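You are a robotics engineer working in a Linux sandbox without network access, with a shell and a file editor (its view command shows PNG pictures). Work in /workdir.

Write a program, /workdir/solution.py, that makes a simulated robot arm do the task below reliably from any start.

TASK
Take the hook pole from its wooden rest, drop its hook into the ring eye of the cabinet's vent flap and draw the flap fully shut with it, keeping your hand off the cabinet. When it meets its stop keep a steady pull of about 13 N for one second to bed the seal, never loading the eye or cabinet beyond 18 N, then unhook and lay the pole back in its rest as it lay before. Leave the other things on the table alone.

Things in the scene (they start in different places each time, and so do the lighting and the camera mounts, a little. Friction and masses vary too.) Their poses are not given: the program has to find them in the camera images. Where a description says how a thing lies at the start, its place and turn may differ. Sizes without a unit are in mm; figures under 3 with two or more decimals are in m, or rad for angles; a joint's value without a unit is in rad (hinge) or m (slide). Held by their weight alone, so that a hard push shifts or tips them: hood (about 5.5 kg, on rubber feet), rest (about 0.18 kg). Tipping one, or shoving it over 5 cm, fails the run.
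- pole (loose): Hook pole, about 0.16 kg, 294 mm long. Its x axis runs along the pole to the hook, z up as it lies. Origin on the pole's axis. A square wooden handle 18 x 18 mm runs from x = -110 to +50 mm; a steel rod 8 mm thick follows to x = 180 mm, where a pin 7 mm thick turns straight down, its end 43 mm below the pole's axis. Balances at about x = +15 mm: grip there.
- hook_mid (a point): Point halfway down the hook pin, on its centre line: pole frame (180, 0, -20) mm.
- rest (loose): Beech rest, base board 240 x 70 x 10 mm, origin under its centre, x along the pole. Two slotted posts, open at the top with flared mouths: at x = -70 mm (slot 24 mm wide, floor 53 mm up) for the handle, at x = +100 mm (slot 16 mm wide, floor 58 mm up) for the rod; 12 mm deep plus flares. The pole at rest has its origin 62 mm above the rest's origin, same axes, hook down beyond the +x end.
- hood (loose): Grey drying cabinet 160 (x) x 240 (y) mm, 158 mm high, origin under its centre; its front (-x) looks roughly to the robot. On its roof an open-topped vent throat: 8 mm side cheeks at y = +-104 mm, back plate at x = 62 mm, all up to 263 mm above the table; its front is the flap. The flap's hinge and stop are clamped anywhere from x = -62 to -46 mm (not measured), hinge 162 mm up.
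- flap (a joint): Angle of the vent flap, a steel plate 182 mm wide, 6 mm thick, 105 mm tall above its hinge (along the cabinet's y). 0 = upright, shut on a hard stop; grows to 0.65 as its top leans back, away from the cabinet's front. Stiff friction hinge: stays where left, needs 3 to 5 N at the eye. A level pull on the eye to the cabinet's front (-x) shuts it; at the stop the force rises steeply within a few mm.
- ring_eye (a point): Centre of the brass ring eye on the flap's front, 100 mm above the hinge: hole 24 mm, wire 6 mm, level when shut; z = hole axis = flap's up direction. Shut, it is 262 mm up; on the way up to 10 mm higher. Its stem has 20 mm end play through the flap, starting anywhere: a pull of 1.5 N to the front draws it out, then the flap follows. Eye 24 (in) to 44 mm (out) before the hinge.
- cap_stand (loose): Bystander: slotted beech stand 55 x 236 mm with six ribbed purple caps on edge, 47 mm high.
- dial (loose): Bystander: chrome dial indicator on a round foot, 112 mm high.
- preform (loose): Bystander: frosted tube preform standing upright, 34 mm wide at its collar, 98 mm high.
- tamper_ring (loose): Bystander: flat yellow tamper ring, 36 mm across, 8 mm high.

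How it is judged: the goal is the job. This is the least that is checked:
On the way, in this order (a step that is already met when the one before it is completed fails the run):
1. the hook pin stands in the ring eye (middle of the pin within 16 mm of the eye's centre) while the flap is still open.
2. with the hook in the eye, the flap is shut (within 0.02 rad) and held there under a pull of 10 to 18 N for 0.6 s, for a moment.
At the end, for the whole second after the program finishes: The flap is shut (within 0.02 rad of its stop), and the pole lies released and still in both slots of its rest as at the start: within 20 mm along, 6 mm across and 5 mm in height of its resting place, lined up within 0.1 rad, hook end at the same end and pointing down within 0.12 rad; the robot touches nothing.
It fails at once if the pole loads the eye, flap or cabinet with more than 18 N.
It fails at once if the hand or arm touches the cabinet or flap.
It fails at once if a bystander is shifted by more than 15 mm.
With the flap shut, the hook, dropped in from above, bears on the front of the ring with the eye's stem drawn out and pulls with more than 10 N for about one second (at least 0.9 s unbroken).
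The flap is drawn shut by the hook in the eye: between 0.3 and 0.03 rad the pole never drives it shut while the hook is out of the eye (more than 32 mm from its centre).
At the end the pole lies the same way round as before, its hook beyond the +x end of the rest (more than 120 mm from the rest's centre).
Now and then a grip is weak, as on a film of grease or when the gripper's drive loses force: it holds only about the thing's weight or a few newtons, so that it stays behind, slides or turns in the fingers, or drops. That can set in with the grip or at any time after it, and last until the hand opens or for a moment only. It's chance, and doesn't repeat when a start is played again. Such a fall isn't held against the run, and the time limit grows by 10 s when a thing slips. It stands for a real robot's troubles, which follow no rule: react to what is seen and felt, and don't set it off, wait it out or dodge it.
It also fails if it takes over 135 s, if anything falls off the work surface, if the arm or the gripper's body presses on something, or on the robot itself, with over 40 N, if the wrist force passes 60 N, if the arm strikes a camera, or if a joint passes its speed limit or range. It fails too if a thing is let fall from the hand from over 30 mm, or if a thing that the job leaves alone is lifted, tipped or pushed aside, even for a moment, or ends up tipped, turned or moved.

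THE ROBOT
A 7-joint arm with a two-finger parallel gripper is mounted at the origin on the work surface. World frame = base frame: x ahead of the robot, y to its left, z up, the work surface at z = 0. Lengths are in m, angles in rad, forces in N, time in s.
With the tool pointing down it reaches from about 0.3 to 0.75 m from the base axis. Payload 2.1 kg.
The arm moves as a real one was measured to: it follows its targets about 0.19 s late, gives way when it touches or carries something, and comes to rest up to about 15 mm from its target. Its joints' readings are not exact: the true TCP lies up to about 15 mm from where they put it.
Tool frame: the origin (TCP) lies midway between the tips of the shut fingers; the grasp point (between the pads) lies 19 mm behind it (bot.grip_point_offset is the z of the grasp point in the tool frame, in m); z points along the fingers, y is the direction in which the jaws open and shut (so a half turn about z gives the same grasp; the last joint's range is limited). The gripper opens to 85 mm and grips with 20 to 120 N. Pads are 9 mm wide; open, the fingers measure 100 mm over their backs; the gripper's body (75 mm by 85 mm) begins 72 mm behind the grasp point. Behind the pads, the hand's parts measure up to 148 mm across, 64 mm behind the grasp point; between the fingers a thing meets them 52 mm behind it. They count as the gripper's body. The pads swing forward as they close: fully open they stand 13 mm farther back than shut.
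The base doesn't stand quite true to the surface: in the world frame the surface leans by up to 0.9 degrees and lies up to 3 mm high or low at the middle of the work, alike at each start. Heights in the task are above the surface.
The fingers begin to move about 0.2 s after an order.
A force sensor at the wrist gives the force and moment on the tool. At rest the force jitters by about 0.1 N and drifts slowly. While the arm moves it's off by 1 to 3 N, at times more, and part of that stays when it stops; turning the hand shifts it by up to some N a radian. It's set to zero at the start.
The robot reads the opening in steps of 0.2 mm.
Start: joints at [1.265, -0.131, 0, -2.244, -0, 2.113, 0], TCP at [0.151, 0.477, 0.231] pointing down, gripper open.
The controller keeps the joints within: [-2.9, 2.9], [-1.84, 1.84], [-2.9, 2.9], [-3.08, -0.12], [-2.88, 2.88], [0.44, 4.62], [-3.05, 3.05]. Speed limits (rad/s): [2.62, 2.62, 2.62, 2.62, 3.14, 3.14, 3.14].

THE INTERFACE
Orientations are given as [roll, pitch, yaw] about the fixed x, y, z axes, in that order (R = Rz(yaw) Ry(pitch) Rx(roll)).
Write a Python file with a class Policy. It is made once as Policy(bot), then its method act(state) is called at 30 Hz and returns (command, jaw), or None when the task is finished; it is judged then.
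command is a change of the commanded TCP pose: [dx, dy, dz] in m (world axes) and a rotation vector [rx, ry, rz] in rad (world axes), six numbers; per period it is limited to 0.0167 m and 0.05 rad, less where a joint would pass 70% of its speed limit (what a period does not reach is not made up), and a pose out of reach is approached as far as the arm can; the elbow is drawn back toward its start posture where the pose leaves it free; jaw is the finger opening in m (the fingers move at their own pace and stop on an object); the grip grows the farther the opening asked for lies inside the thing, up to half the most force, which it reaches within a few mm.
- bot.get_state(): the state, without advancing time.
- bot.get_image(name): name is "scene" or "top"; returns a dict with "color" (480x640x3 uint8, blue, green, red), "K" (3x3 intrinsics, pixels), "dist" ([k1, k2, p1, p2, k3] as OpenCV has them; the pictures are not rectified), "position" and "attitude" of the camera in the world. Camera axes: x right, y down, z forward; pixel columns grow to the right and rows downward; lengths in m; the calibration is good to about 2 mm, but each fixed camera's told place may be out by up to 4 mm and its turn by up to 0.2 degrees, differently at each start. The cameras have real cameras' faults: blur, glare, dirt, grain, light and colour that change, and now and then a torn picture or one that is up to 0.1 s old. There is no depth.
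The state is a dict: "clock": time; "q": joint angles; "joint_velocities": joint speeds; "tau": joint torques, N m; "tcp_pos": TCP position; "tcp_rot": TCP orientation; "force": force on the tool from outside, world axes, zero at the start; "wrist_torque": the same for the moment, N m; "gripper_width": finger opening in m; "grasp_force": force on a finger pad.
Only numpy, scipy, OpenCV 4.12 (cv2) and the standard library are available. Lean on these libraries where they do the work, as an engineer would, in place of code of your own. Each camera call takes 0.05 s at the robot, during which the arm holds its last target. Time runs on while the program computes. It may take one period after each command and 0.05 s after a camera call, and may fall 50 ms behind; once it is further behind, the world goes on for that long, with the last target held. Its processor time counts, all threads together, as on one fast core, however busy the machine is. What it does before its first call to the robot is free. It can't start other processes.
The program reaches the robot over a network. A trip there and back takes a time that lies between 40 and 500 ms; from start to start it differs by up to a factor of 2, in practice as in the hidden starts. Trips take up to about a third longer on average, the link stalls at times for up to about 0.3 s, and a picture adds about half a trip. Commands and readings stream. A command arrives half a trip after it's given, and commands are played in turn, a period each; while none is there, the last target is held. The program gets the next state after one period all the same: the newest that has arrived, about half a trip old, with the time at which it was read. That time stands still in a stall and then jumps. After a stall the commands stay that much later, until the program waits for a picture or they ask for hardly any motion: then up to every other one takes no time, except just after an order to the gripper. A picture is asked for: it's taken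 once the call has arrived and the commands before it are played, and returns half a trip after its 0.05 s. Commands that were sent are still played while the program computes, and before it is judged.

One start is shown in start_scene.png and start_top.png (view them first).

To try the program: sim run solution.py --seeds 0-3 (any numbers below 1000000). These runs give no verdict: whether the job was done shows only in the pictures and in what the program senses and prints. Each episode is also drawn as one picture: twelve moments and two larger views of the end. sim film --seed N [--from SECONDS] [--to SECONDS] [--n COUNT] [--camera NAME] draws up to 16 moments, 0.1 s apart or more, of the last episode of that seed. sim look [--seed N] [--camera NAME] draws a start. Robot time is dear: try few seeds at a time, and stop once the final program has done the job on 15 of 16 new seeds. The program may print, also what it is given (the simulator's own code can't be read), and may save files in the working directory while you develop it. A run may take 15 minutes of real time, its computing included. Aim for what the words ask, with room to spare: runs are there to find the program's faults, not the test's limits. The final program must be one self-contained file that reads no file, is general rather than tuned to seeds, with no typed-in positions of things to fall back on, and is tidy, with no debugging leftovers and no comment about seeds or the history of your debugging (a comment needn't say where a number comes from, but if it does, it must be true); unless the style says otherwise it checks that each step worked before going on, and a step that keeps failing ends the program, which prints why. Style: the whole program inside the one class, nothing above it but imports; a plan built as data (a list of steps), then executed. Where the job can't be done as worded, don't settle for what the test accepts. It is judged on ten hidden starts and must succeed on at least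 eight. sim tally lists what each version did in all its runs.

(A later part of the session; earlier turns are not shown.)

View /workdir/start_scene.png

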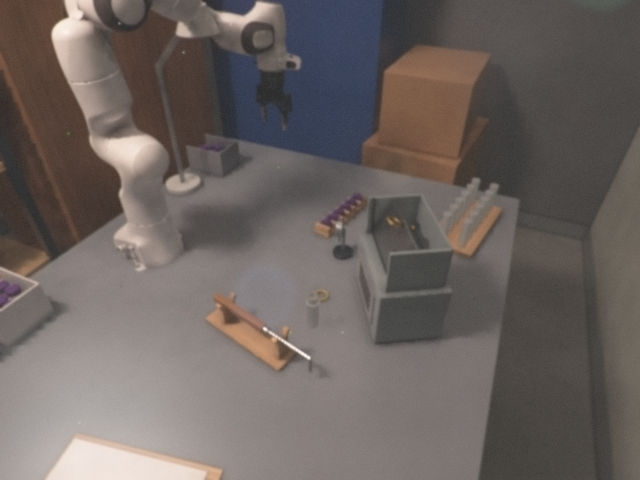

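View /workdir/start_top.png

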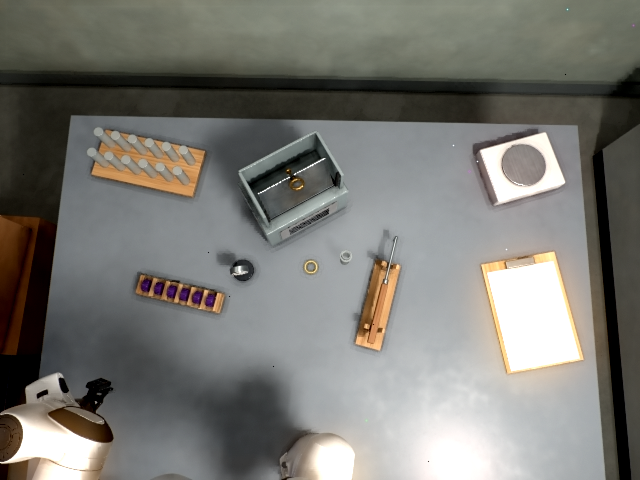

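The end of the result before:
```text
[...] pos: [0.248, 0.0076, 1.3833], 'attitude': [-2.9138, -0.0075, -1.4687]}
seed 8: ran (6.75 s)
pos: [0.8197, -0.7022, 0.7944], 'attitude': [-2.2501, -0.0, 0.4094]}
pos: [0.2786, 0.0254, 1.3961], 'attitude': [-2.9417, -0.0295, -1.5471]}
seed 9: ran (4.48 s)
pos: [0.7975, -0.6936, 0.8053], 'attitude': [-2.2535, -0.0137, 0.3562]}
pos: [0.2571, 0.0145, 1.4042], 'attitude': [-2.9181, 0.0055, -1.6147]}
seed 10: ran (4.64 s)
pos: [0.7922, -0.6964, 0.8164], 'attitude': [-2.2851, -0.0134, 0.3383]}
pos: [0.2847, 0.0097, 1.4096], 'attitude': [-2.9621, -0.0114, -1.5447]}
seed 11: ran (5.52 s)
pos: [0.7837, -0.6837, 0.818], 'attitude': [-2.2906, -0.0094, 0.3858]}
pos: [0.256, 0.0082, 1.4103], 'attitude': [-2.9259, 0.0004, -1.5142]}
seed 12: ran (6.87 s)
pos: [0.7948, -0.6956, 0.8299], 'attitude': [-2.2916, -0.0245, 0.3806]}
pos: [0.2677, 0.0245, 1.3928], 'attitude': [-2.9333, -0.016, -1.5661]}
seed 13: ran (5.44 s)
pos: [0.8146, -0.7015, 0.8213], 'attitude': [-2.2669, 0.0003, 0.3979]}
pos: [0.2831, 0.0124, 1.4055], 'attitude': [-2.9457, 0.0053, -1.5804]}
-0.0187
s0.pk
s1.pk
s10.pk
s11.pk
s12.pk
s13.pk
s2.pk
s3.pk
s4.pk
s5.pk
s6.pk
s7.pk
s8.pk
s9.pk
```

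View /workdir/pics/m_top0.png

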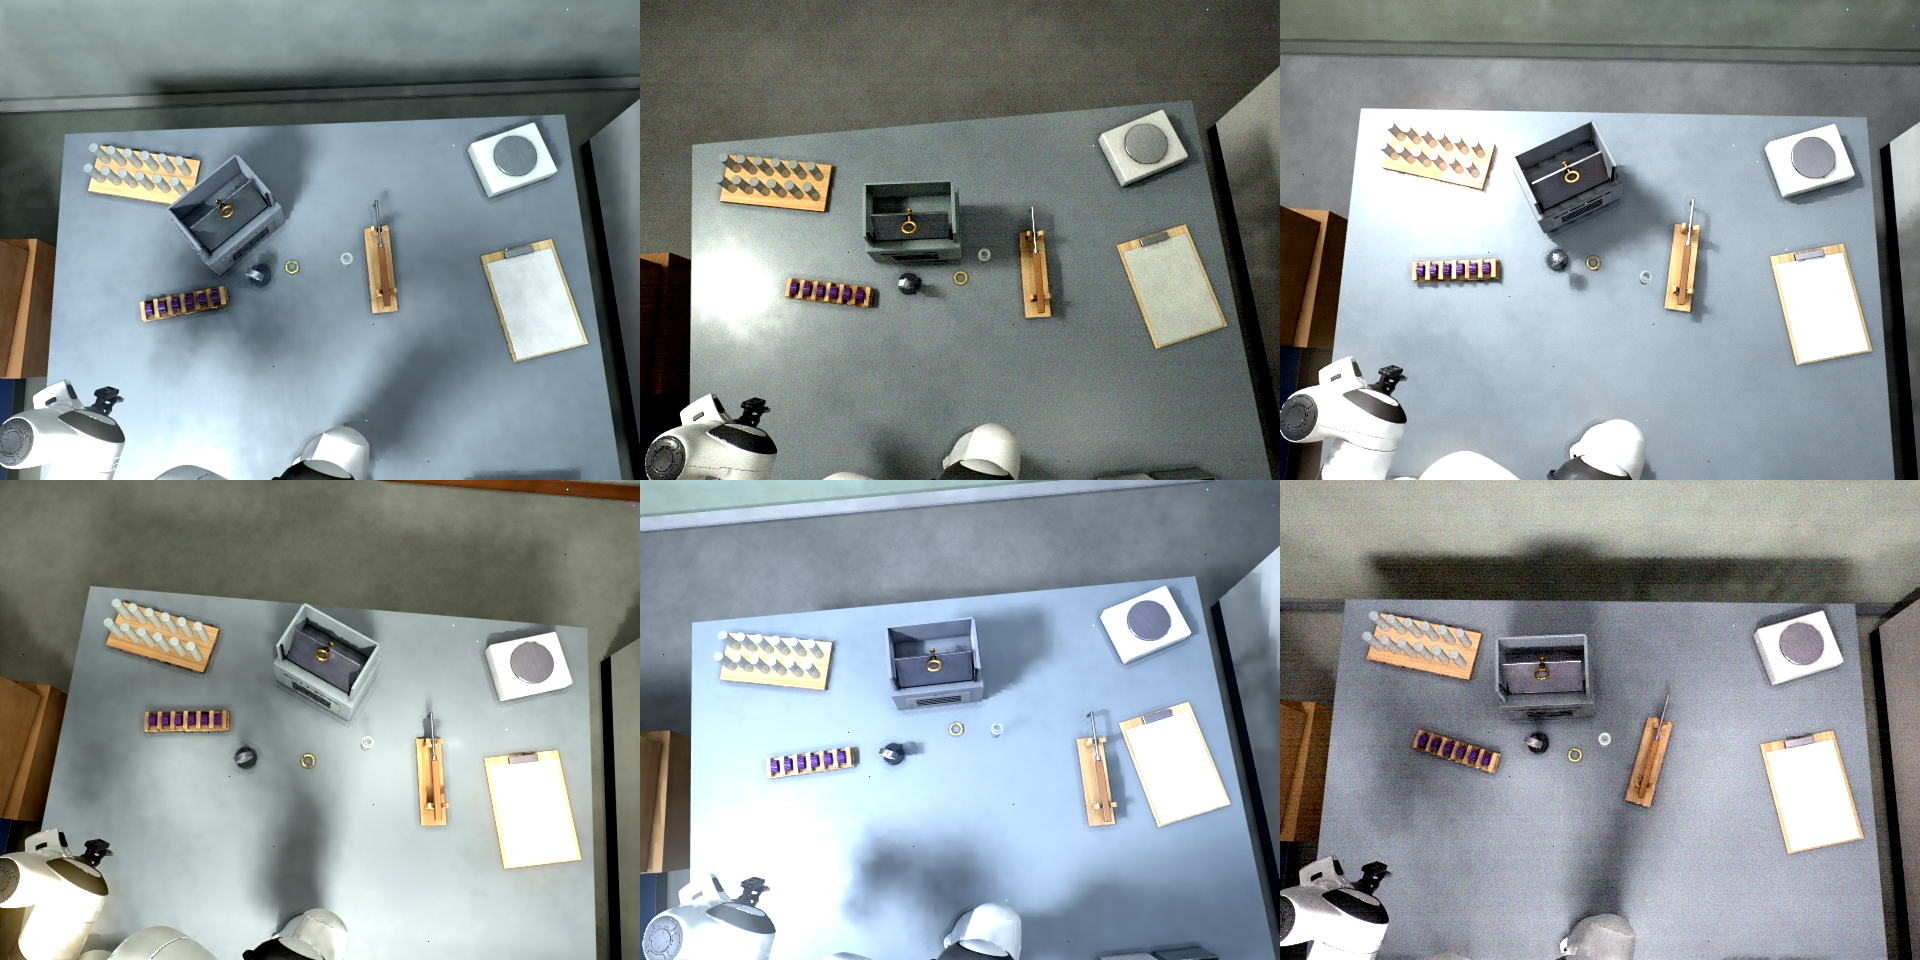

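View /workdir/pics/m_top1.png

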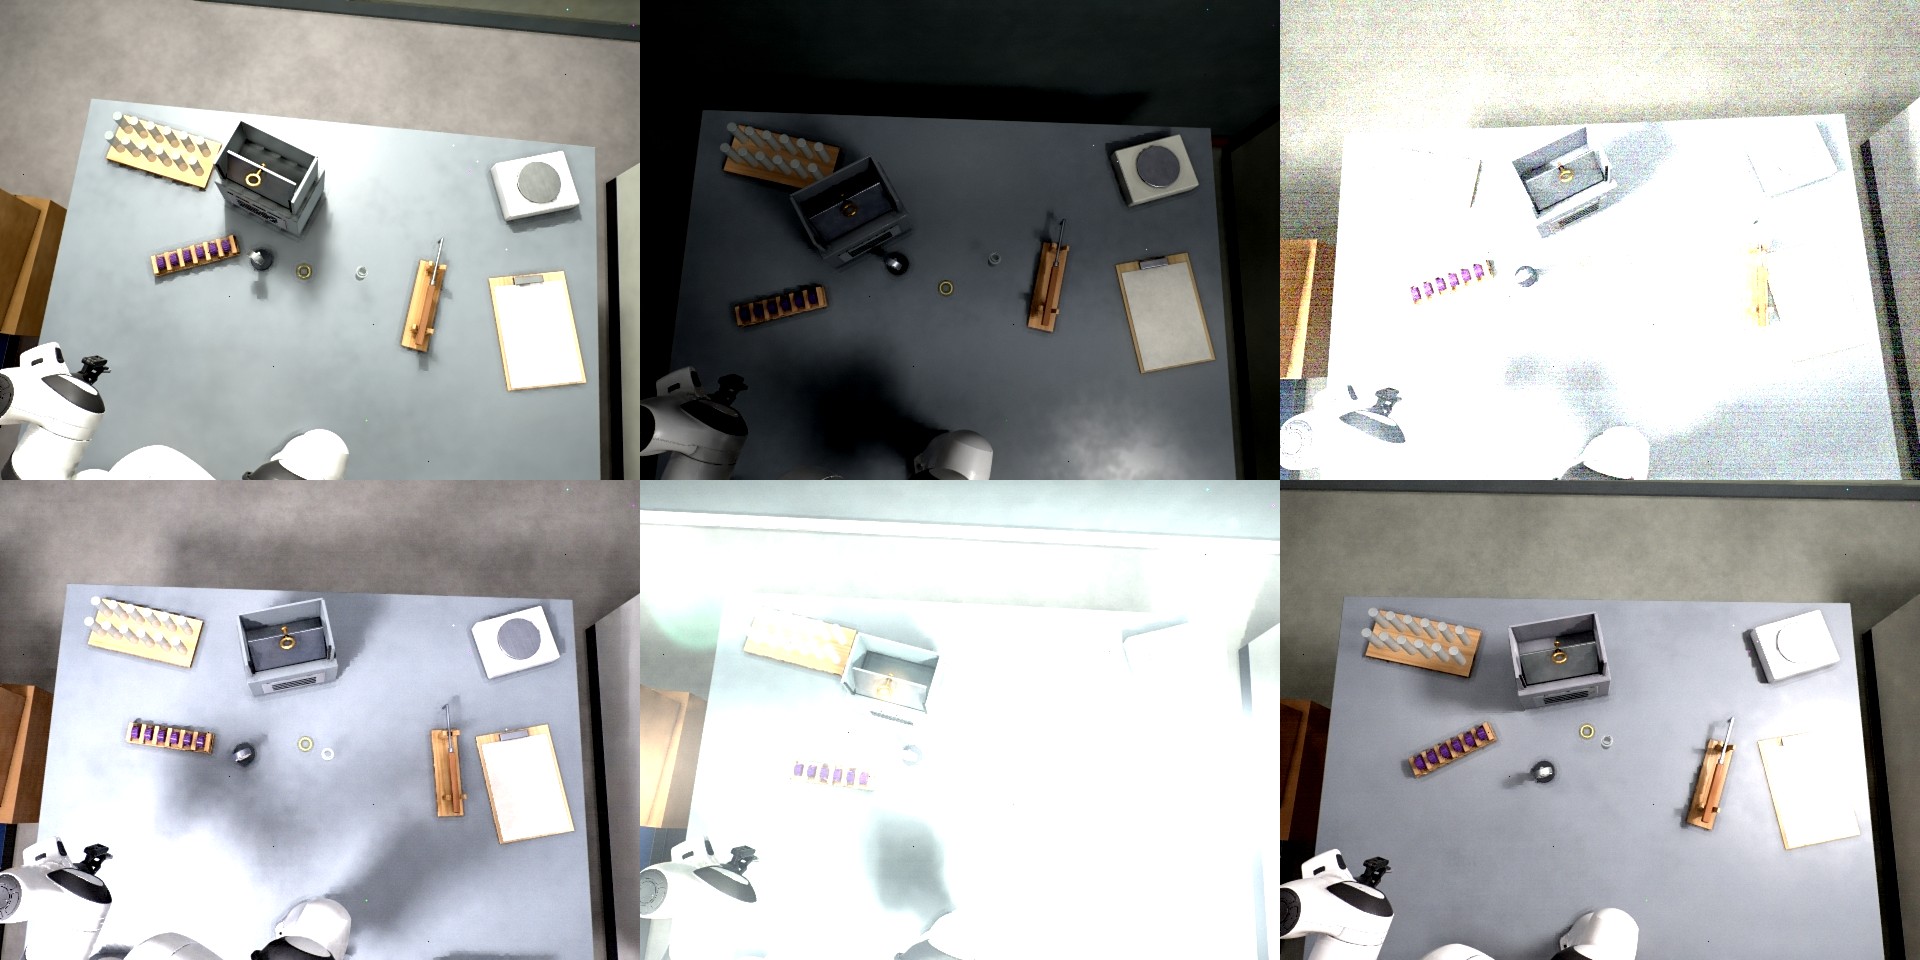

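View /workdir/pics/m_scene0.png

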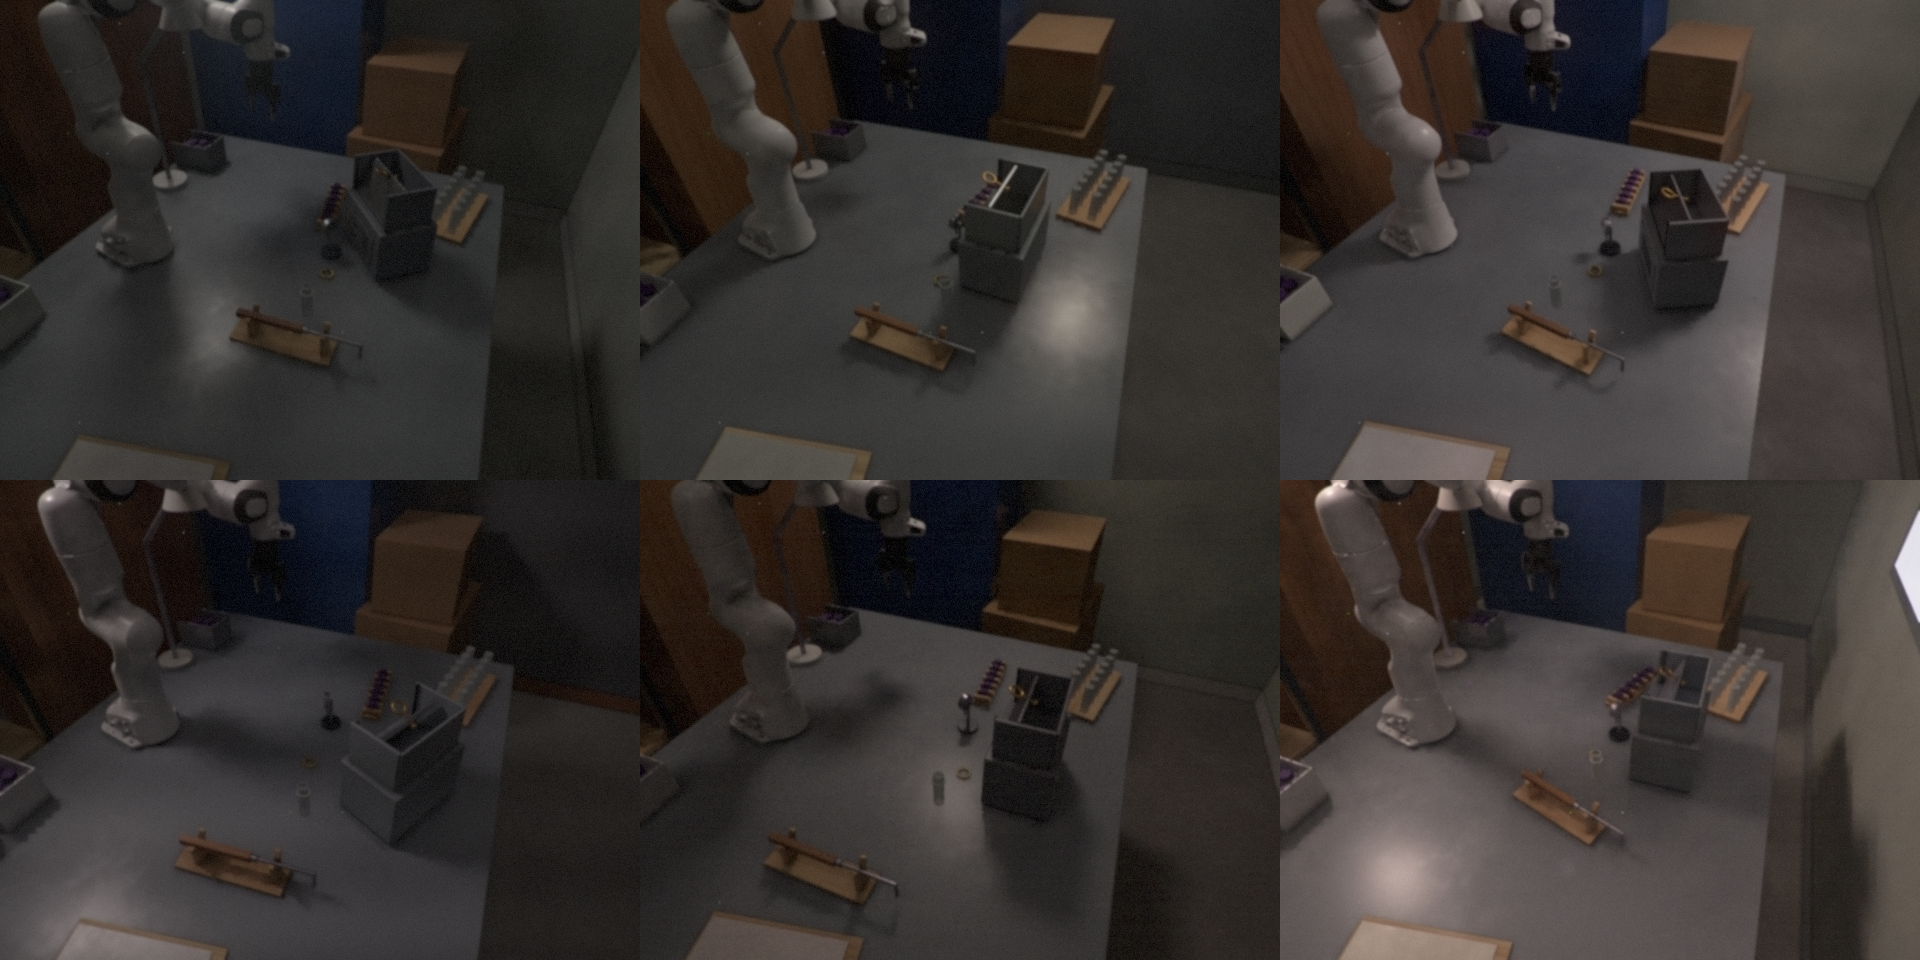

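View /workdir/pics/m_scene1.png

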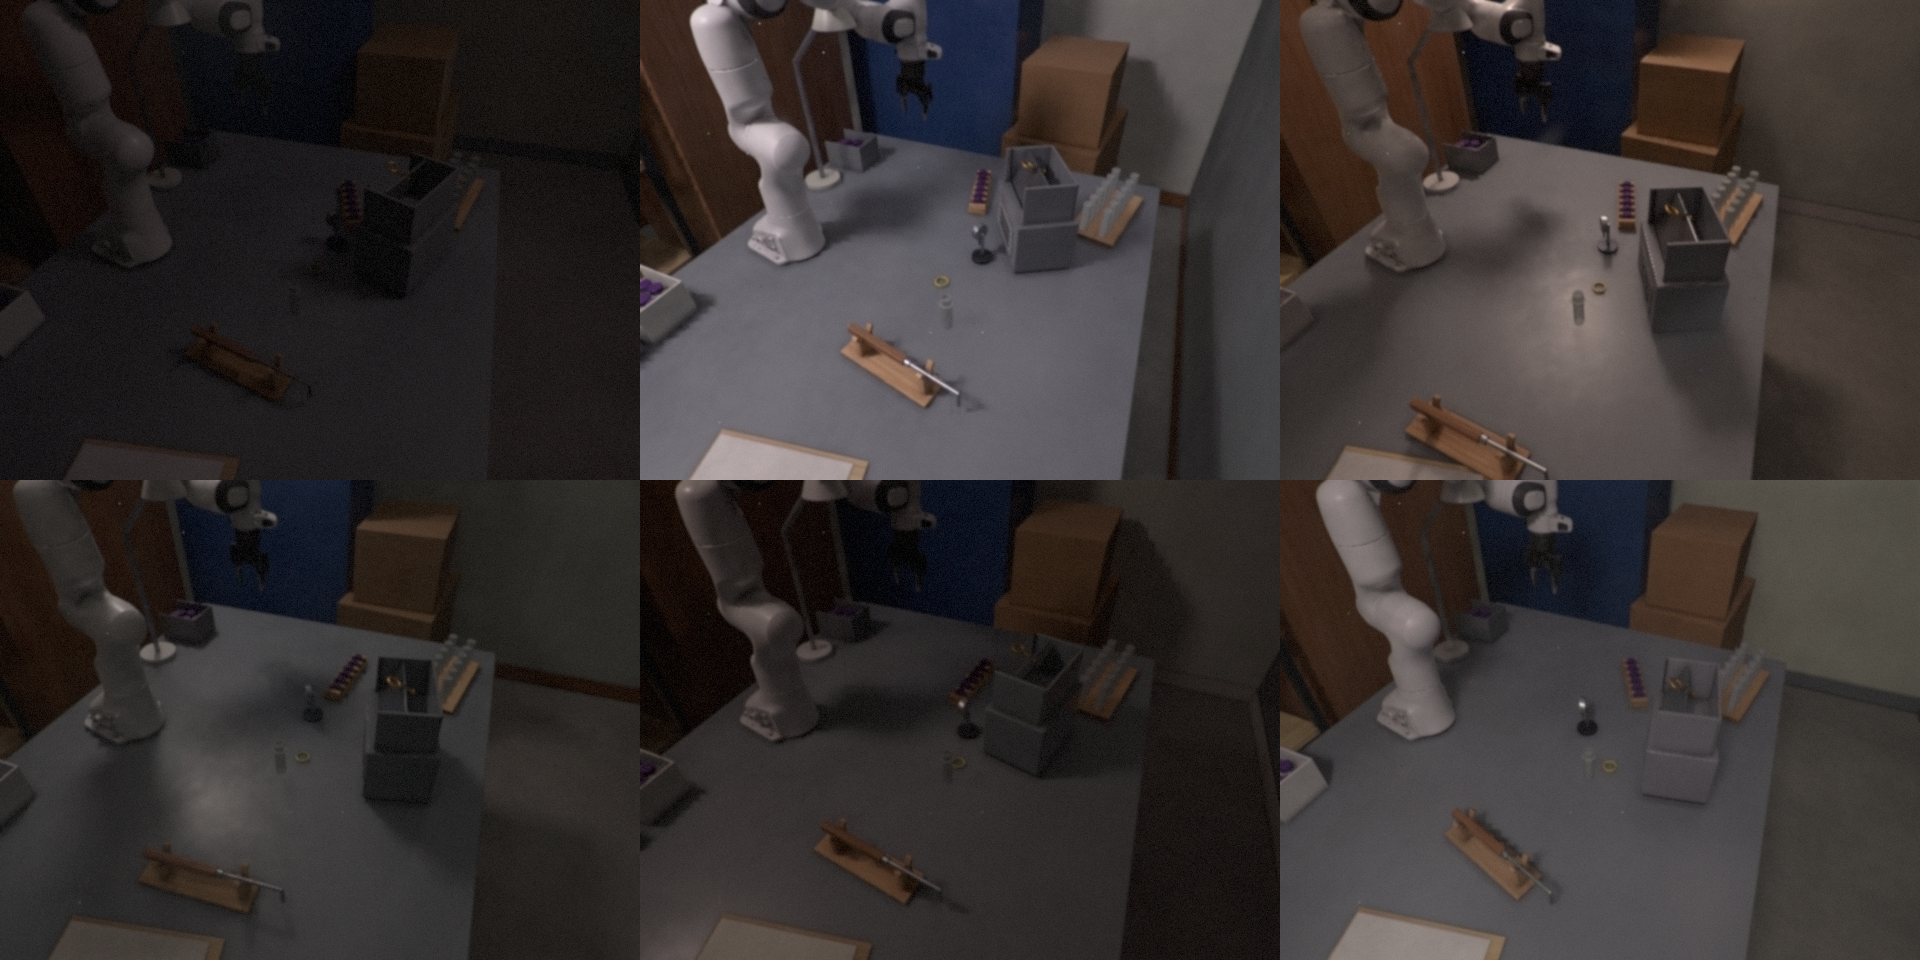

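```bash
cd /workdir; cat > lib.py <<'E'
import pickle,numpy as np,cv2
from scipy.spatial.transform import Rotation as Ro
def load(s): return pickle.load(open('data/s%d.pk'%s,'rb'))
def proj(c,P):
    R=Ro.from_euler('xyz',c['attitude']).as_matrix()
    p=(np.atleast_2d(P)-c['position'])@R
    return cv2.projectPoints(p,np.zeros(3),np.zeros(3),np.array(c['K']),np.array(c['dist']))[0][:,0]
def avg(d,cam): return np.mean([f['color'] for f in d[cam]],0)
def crop(im,u,v,w,h,k,norm=True):
    c=cv2.getRectSubPix(im.astype(np.float32),(w,h),(float(u),float(v)))
    if norm:
        lo,hi=np.percentile(c,[0.2,99.8]); c=(c-lo)/(hi-lo+1e-6)*255
    return cv2.resize(np.clip(c,0,255).astype(np.uint8),None,fx=k,fy=k,interpolation=cv2.INTER_CUBIC)
E
cat > v.py <<'E'
from lib import *
for s in range(14):
    d=load(s); print(s,[round(f['color'].mean()) for f in d['top']],[round(f['color'].mean()) for f in d['scene']], round(np.std(d['scene'][0]['color']*1.-d['scene'][1]['color'])/1.41,1),round(np.std(d['top'][0]['color']*1.-d['top'][1]['color'])/1.41,1), np.ptp([f['position'] for f in d['top']],axis=0).max())
rows=[]
for s,(a,b) in {0:((295,185),(405,260)),12:((280,180),(400,240)),11:((250,190),(395,215))}.items():
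    d=load(s)
    rows.append(np.hstack([crop(avg(d,'top'),*a,150,130,5),crop(avg(d,'scene'),*b,170,170,5)[:650]]))
cv2.imwrite('pics/a.png',np.vstack(rows))
rows=[]
for s,(a,b) in {8:((410,280),(265,360)),7:((425,295),(255,360)),9:((480,280),(200,430))}.items():
    d=load(s)
    rows.append(np.hstack([crop(avg(d,'top'),*a,100,130,5),crop(avg(d,'scene'),*b,180,130,5)]))
cv2.imwrite('pics/b.png',np.vstack(rows))
E
python3 v.py
```

View /workdir/pics/a.png

View /workdir/pics/b.png

```text
0 [166, 170, 166, 157, 166] [60, 60, 59, 59, 60] 4.0 1.7 0.0
1 [138, 137, 137, 136, 139] [40, 40, 40, 40, 40] 3.2 0.9 0.0
2 [110, 106, 105, 110] [48, 48, 48, 48] 2.8 6.7 0.0
3 [160, 161, 161, 158] [61, 61, 61, 61] 2.9 2.2 0.0
4 [146, 143, 141, 143] [42, 42, 42, 42] 4.0 7.5 0.0
5 [176, 176, 179, 181] [42, 42, 42, 42] 3.2 0.6 0.0
6 [144, 142, 151, 145] [69, 69, 69, 69] 2.5 10.4 0.0
7 [172, 167, 168, 168] [23, 23, 23, 23] 4.1 1.7 0.0
8 [44, 44, 46, 44] [76, 76, 76, 76] 2.3 4.3 0.0
9 [229, 230, 226, 228] [61, 61, 61, 61] 2.5 11.1 0.0
10 [177, 177, 174, 178] [43, 43, 43, 43] 2.9 2.2 0.0
11 [244, 242, 236, 231] [34, 34, 34, 34] 3.4 21.2 0.0
12 [152, 159, 153, 162] [66, 66, 66, 66] 2.4 2.9 0.0
13 [126, 126, 124, 126] [62, 62, 62, 62] 2.5 6.7 0.0
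```

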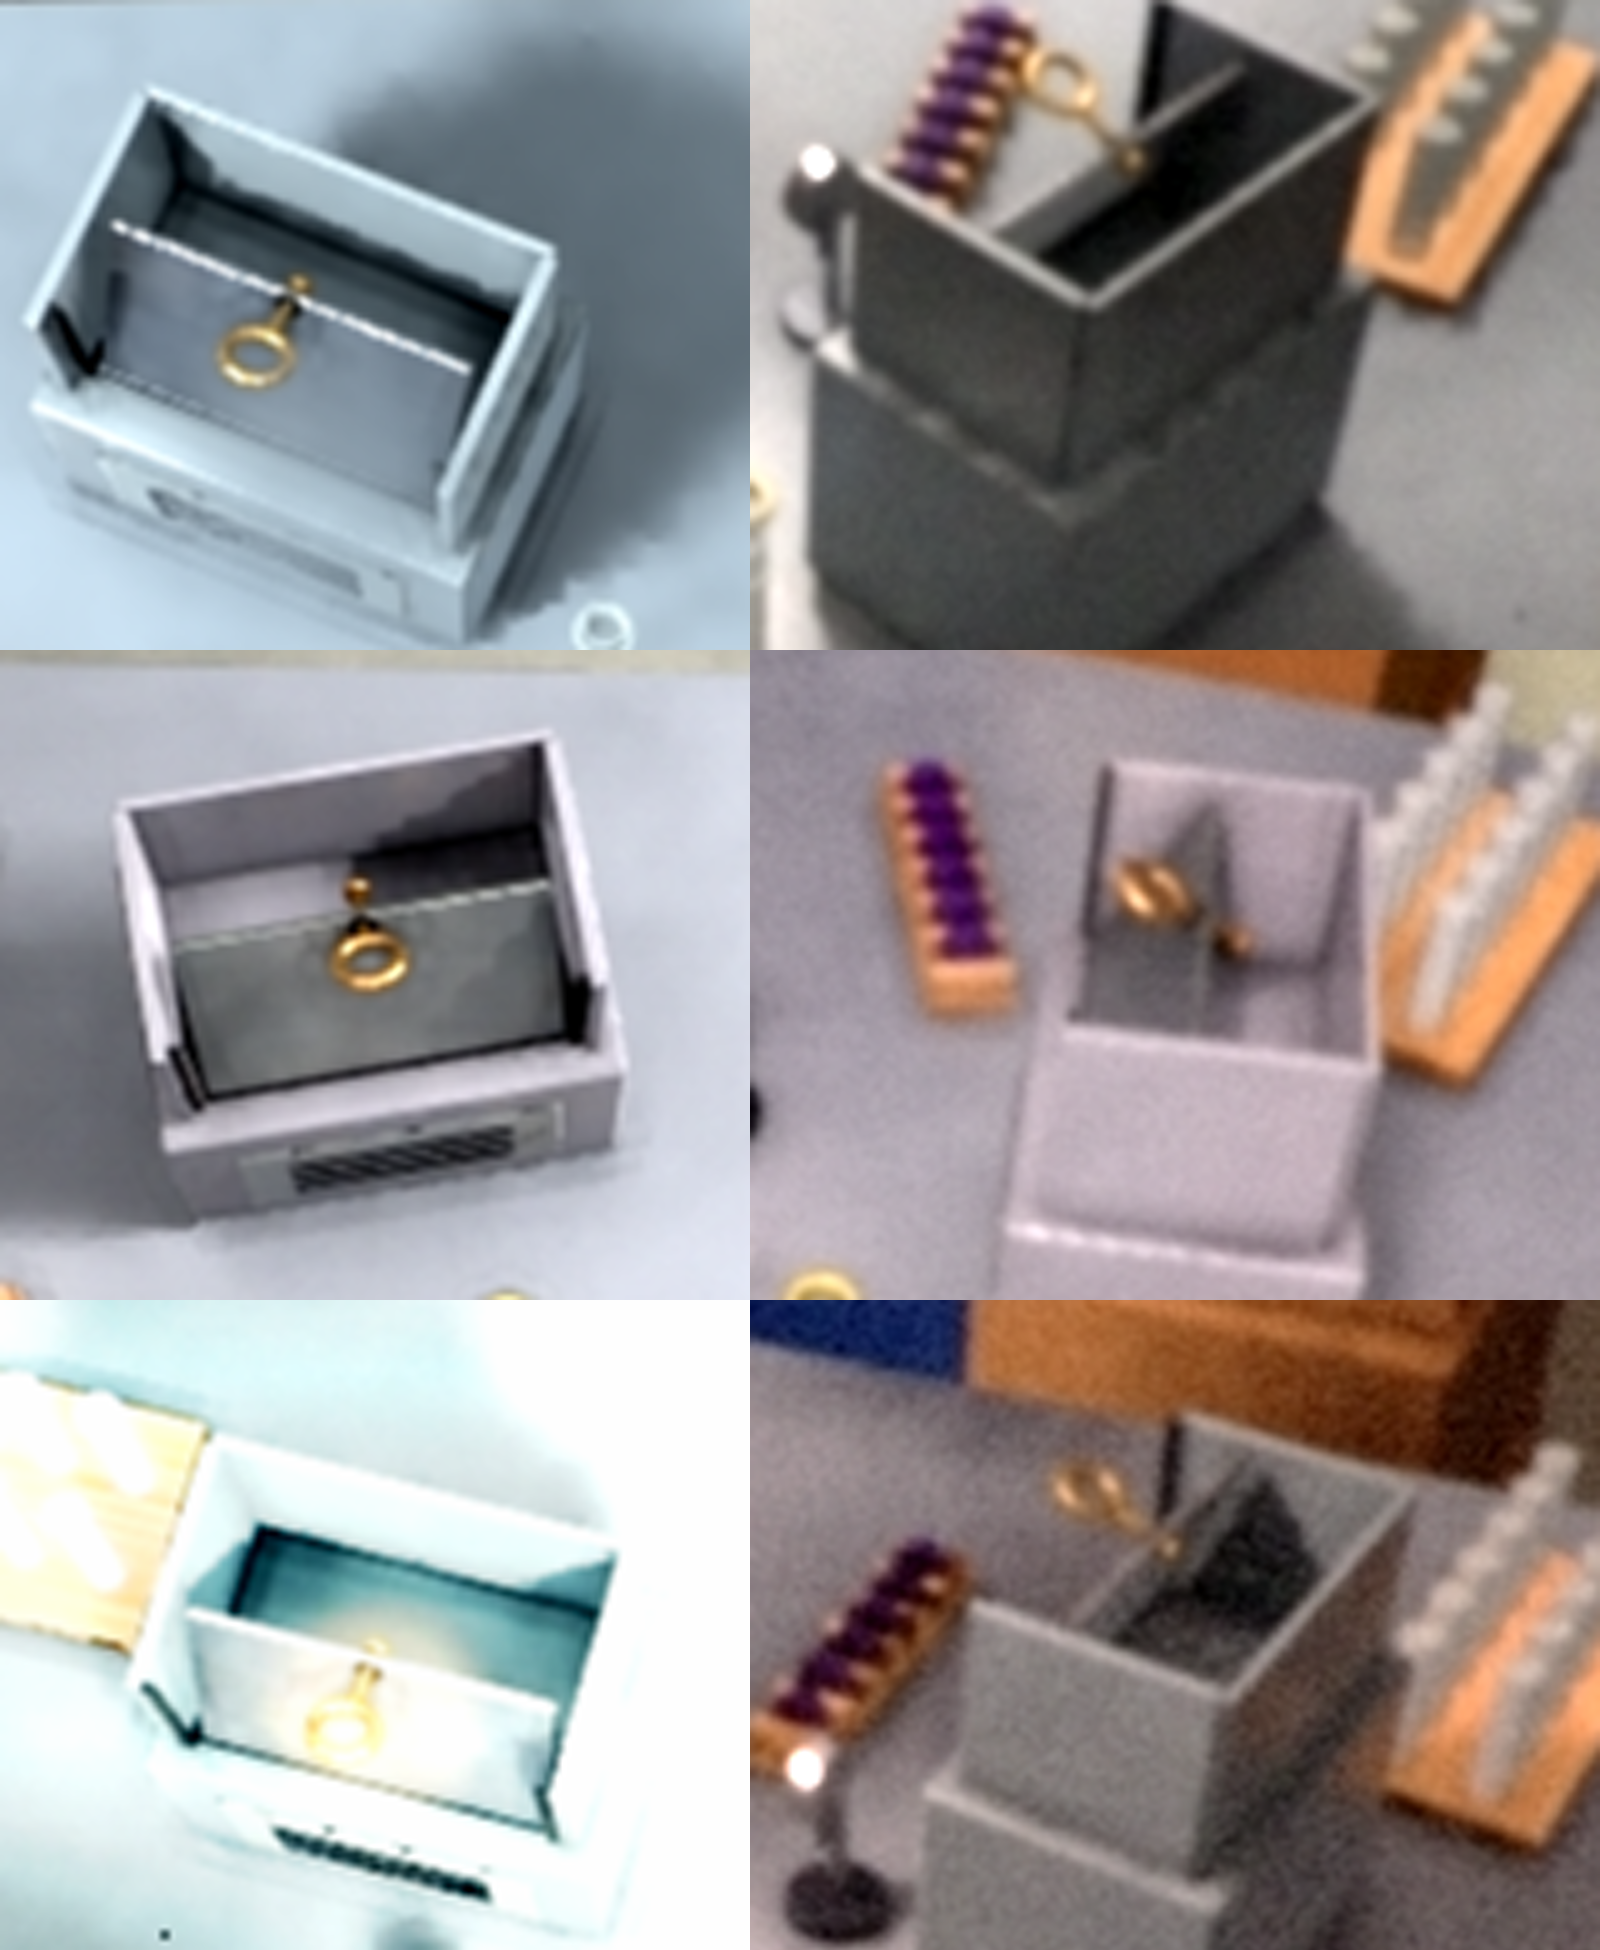

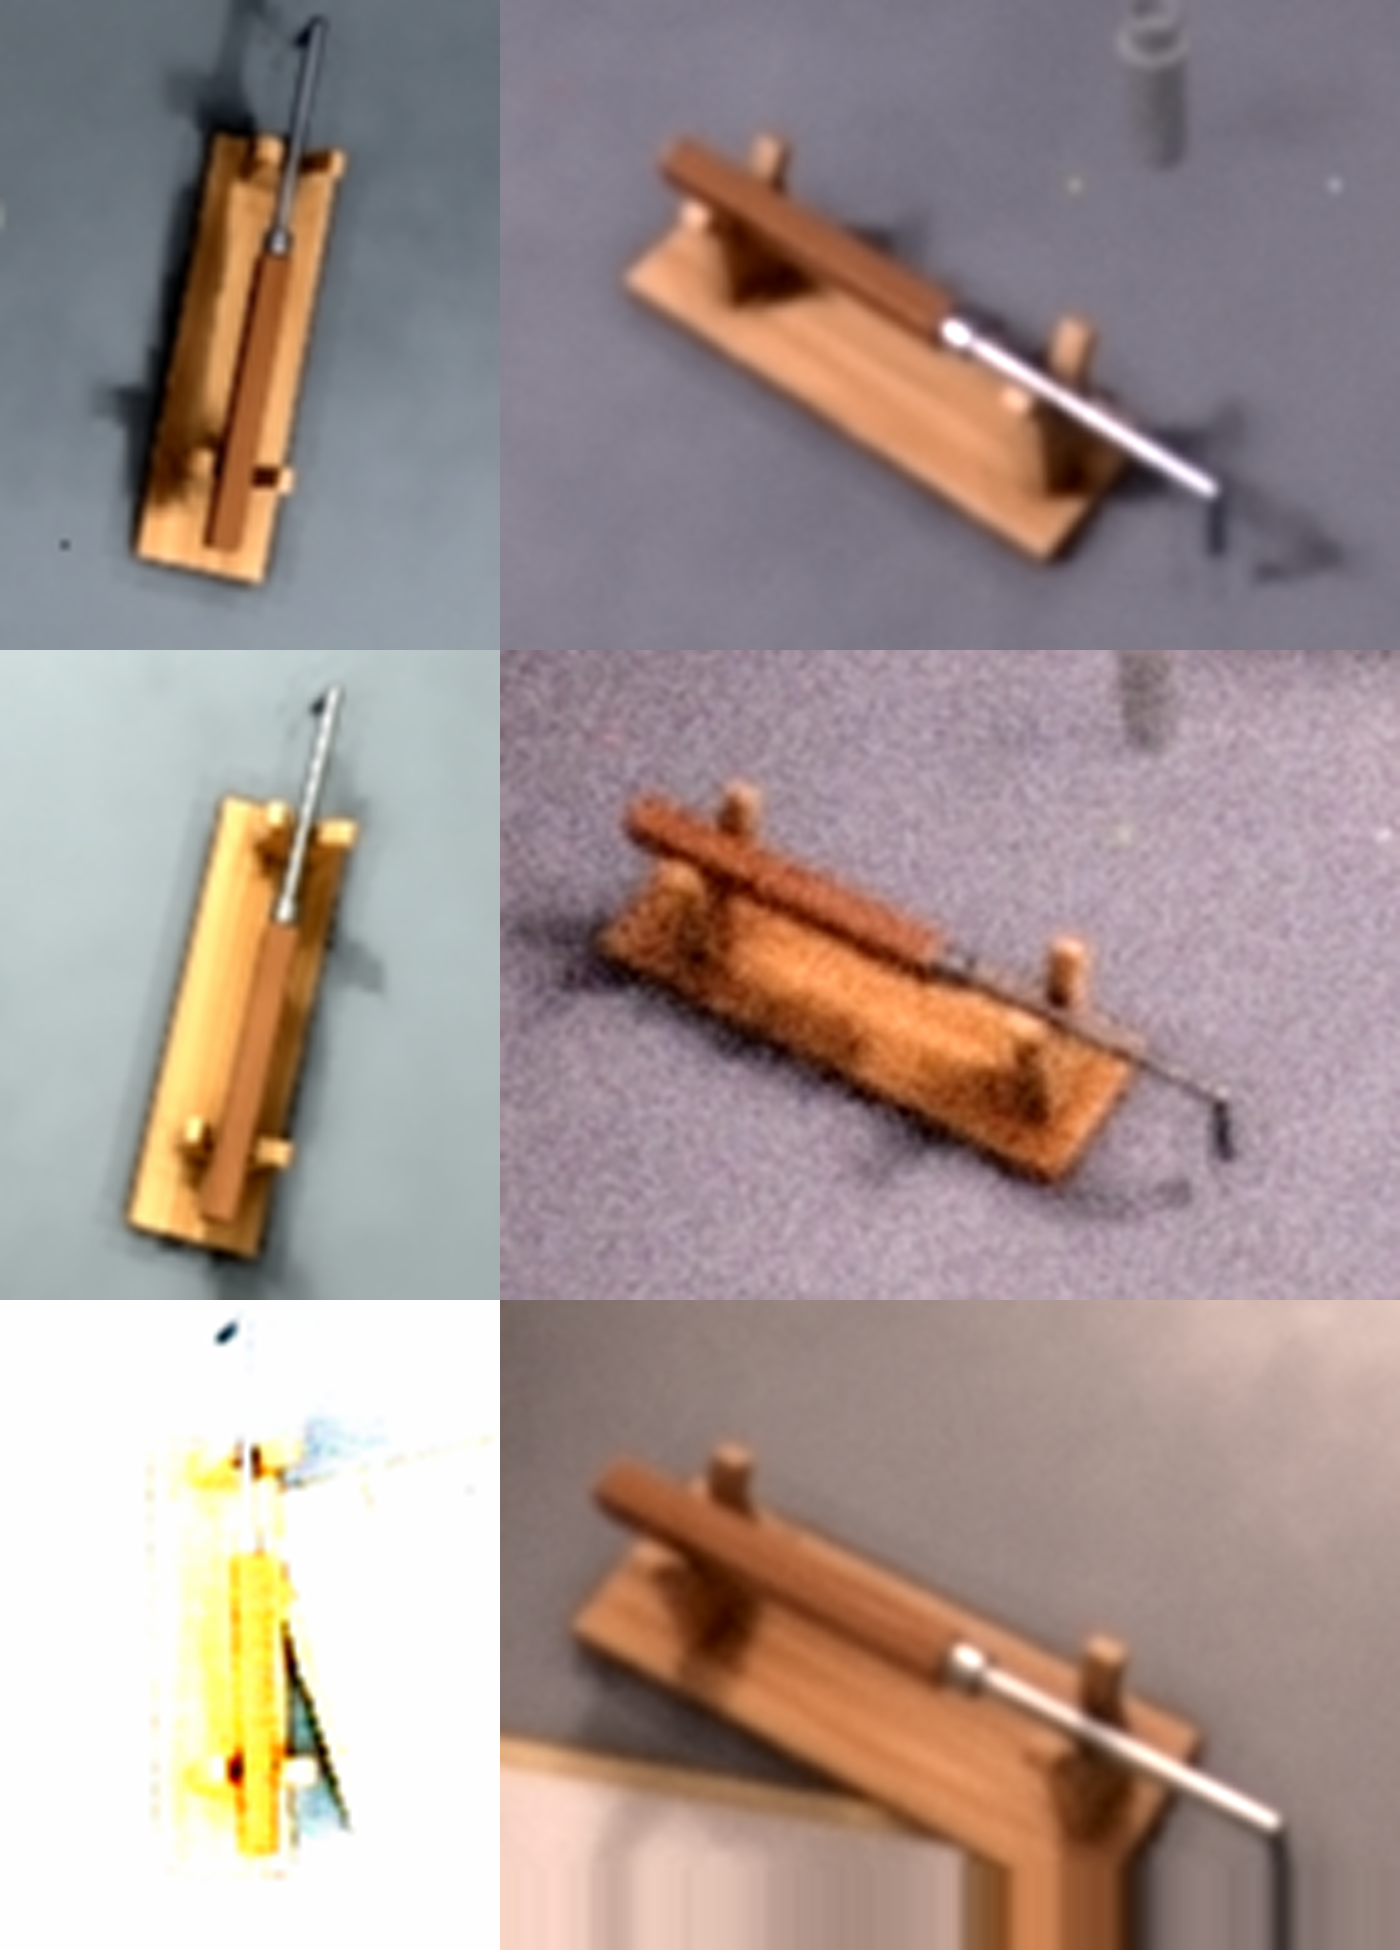

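```bash
cd /workdir; cat > vis.py <<'E'
import numpy as np, cv2
from scipy.spatial.transform import Rotation
class V:
    EDGE, RIDGE = 0, 1
    def __init__(self):
        cv2.setNumThreads(1)
        self.rng=np.random.default_rng(0)
    # ------------------------------------------------------------ pictures
    def make_view(self, frames):
        logs = np.log(np.array([f["color"] for f in frames], np.float32) + 12)
        soft = np.array([cv2.blur(i, (9, 5)) for i in logs])
        level = np.median(soft[:, ::8, ::8] - soft[0, ::8, ::8], axis=(1, 2))
        logs -= (level-level.mean(0))[:, None, None]
        img = logs.mean(0)
        mix = np.array([[.25, .45, .3], [-1, 0.3, 0.7], [0, -1, 1]], np.float32)
        feat = cv2.transform(img, mix)
        levels = [cv2.GaussianBlur(feat, (0, 0), s) for s in (0.7, 1.6)]
        noise = [np.maximum(1.5 * np.median(np.abs(l[100:440:3, 152:500:3] - l[100:440:3, 150:498:3]), axis=(0, 1)), 0.0) + np.array([.02,.012,.012]) for l in levels]
        f = frames[0]
        return dict(img=img, feat=levels, noise=noise, K=np.array(f["K"]), dist=f["dist"], pos=np.array(f["position"]),
                    R=Rotation.from_euler("xyz", f["attitude"]).as_matrix())
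    @staticmethod
    def project(view, pts):
        p = (pts - view["pos"]) @ view["R"]
        xy = p[..., :2] / p[..., 2:]
        r2 = (xy * xy).sum(-1, keepdims=True)
        k = view["dist"]
        return xy * (1 + r2 * (k[0] + r2 * (k[1] + r2 * k[4]))) * view["K"].diagonal()[:2] + view["K"][:2, 2]
    @staticmethod
    def sample(img, uv):
        m = np.ascontiguousarray(uv.reshape(uv.shape[0], -1, 2), np.float32)
        return cv2.remap(img, m, None, cv2.INTER_LINEAR, borderMode=cv2.BORDER_REPLICATE).reshape(uv.shape[:-1] + img.shape[2:])
E
cat > t1.py <<'E'
from lib import *
from vis import *
v=V()
ims=[]
for s in (0,3,7,8,9,11,1):
    d=load(s); row=[]
    for cam in('top','scene'):
        w=v.make_view(d[cam]); print(s,cam,np.round(w['noise'],3).tolist())
        X,Y=np.meshgrid(np.arange(.8,.4,-.0015),np.arange(.35,-.2,-.0015),indexing='ij')
        uv=v.project(w,np.stack([X,Y,0*X+.263],-1))
        f=v.sample(w['feat'][0],uv)
        row.append(cv2.normalize(f[...,0],None,0,255,cv2.NORM_MINMAX)); row.append(np.clip(60+f[...,1]*250,0,255))
    ims.append(np.hstack(row))
cv2.imwrite('pics/a.png',np.vstack(ims))
# torn check
for s in range(14):
    d=load(s)
    for cam in('top','scene'):
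        a=np.array([cv2.blur(f['color'].mean(2),(5,5)) for f in d[cam]]); a/=a.mean((1,2),keepdims=True)
        print(s,cam,np.round(np.abs(a-np.median(a,0)).mean(2).max(1),3))
E
python3 t1.py
```

View /workdir/pics/a.png

```text
0 top [[0.029, 0.014, 0.014], [0.029, 0.013, 0.013]]
0 scene [[0.035, 0.015, 0.015], [0.032, 0.014, 0.014]]
3 top [[0.027, 0.015, 0.015], [0.025, 0.013, 0.013]]
3 scene [[0.034, 0.015, 0.015], [0.029, 0.013, 0.013]]
7 top [[0.026, 0.013, 0.013], [0.025, 0.013, 0.013]]
7 scene [[0.053, 0.017, 0.018], [0.031, 0.015, 0.015]]
8 top [[0.03, 0.016, 0.016], [0.029, 0.014, 0.014]]
8 scene [[0.031, 0.014, 0.014], [0.027, 0.013, 0.013]]
9 top [[0.02, 0.012, 0.012], [0.02, 0.012, 0.012]]
9 scene [[0.036, 0.015, 0.015], [0.032, 0.014, 0.013]]
11 top [[0.02, 0.012, 0.012], [0.02, 0.012, 0.012]]
11 scene [[0.041, 0.016, 0.016], [0.029, 0.014, 0.014]]
1 top [[0.033, 0.014, 0.014], [0.032, 0.013, 0.013]]
1 scene [[0.04, 0.015, 0.015], [0.032, 0.014, 0.014]]
0 top [0.    0.018 0.001 0.03  0.   ]
0 scene [0.177 0.088 0.175 0.097 0.069]
1 top [0.007 0.001 0.002 0.003 0.012]
1 scene [0.042 0.026 0.058 0.027 0.042]
2 top [0.034 0.08  0.041 0.032]
2 scene [0.012 0.013 0.046 0.019]
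3 top [0.011 0.008 0.007 0.011]
3 scene [0.054 0.021 0.01  0.024]
4 top [0.123 0.017 0.011 0.025]
4 scene [0.13  0.064 0.118 0.054]
5 top [0.006 0.006 0.006 0.014]
5 scene [0.027 0.026 0.025 0.035]
6 top [0.041 0.101 0.049 0.057]
6 scene [0.011 0.011 0.013 0.01 ]
7 top [0.014 0.01  0.011 0.012]
7 scene [0.033 0.034 0.031 0.032]
8 top [0.063 0.243 0.247 0.06 ]
8 scene [0.006 0.005 0.006 0.005]
9 top [0.017 0.02  0.032 0.021]
9 scene [0.008 0.008 0.008 0.009]
10 top [0.005 0.005 0.015 0.007]
10 scene [0.014 0.012 0.013 0.013]
11 top [0.234 0.123 0.076 0.183]
11 scene [0.019 0.017 0.019 0.018]
12 top [0.015 0.011 0.011 0.018]
12 scene [0.017 0.007 0.007 0.007]
13 top [0.018 0.02  0.023 0.017]
13 scene [0.008 0.008 0.008 0.008]
[ WARN:0@1.187] global loadsave.cpp:1063 imwrite_ Unsupported depth image for selected encoder is fallbacked to CV_8U.
```

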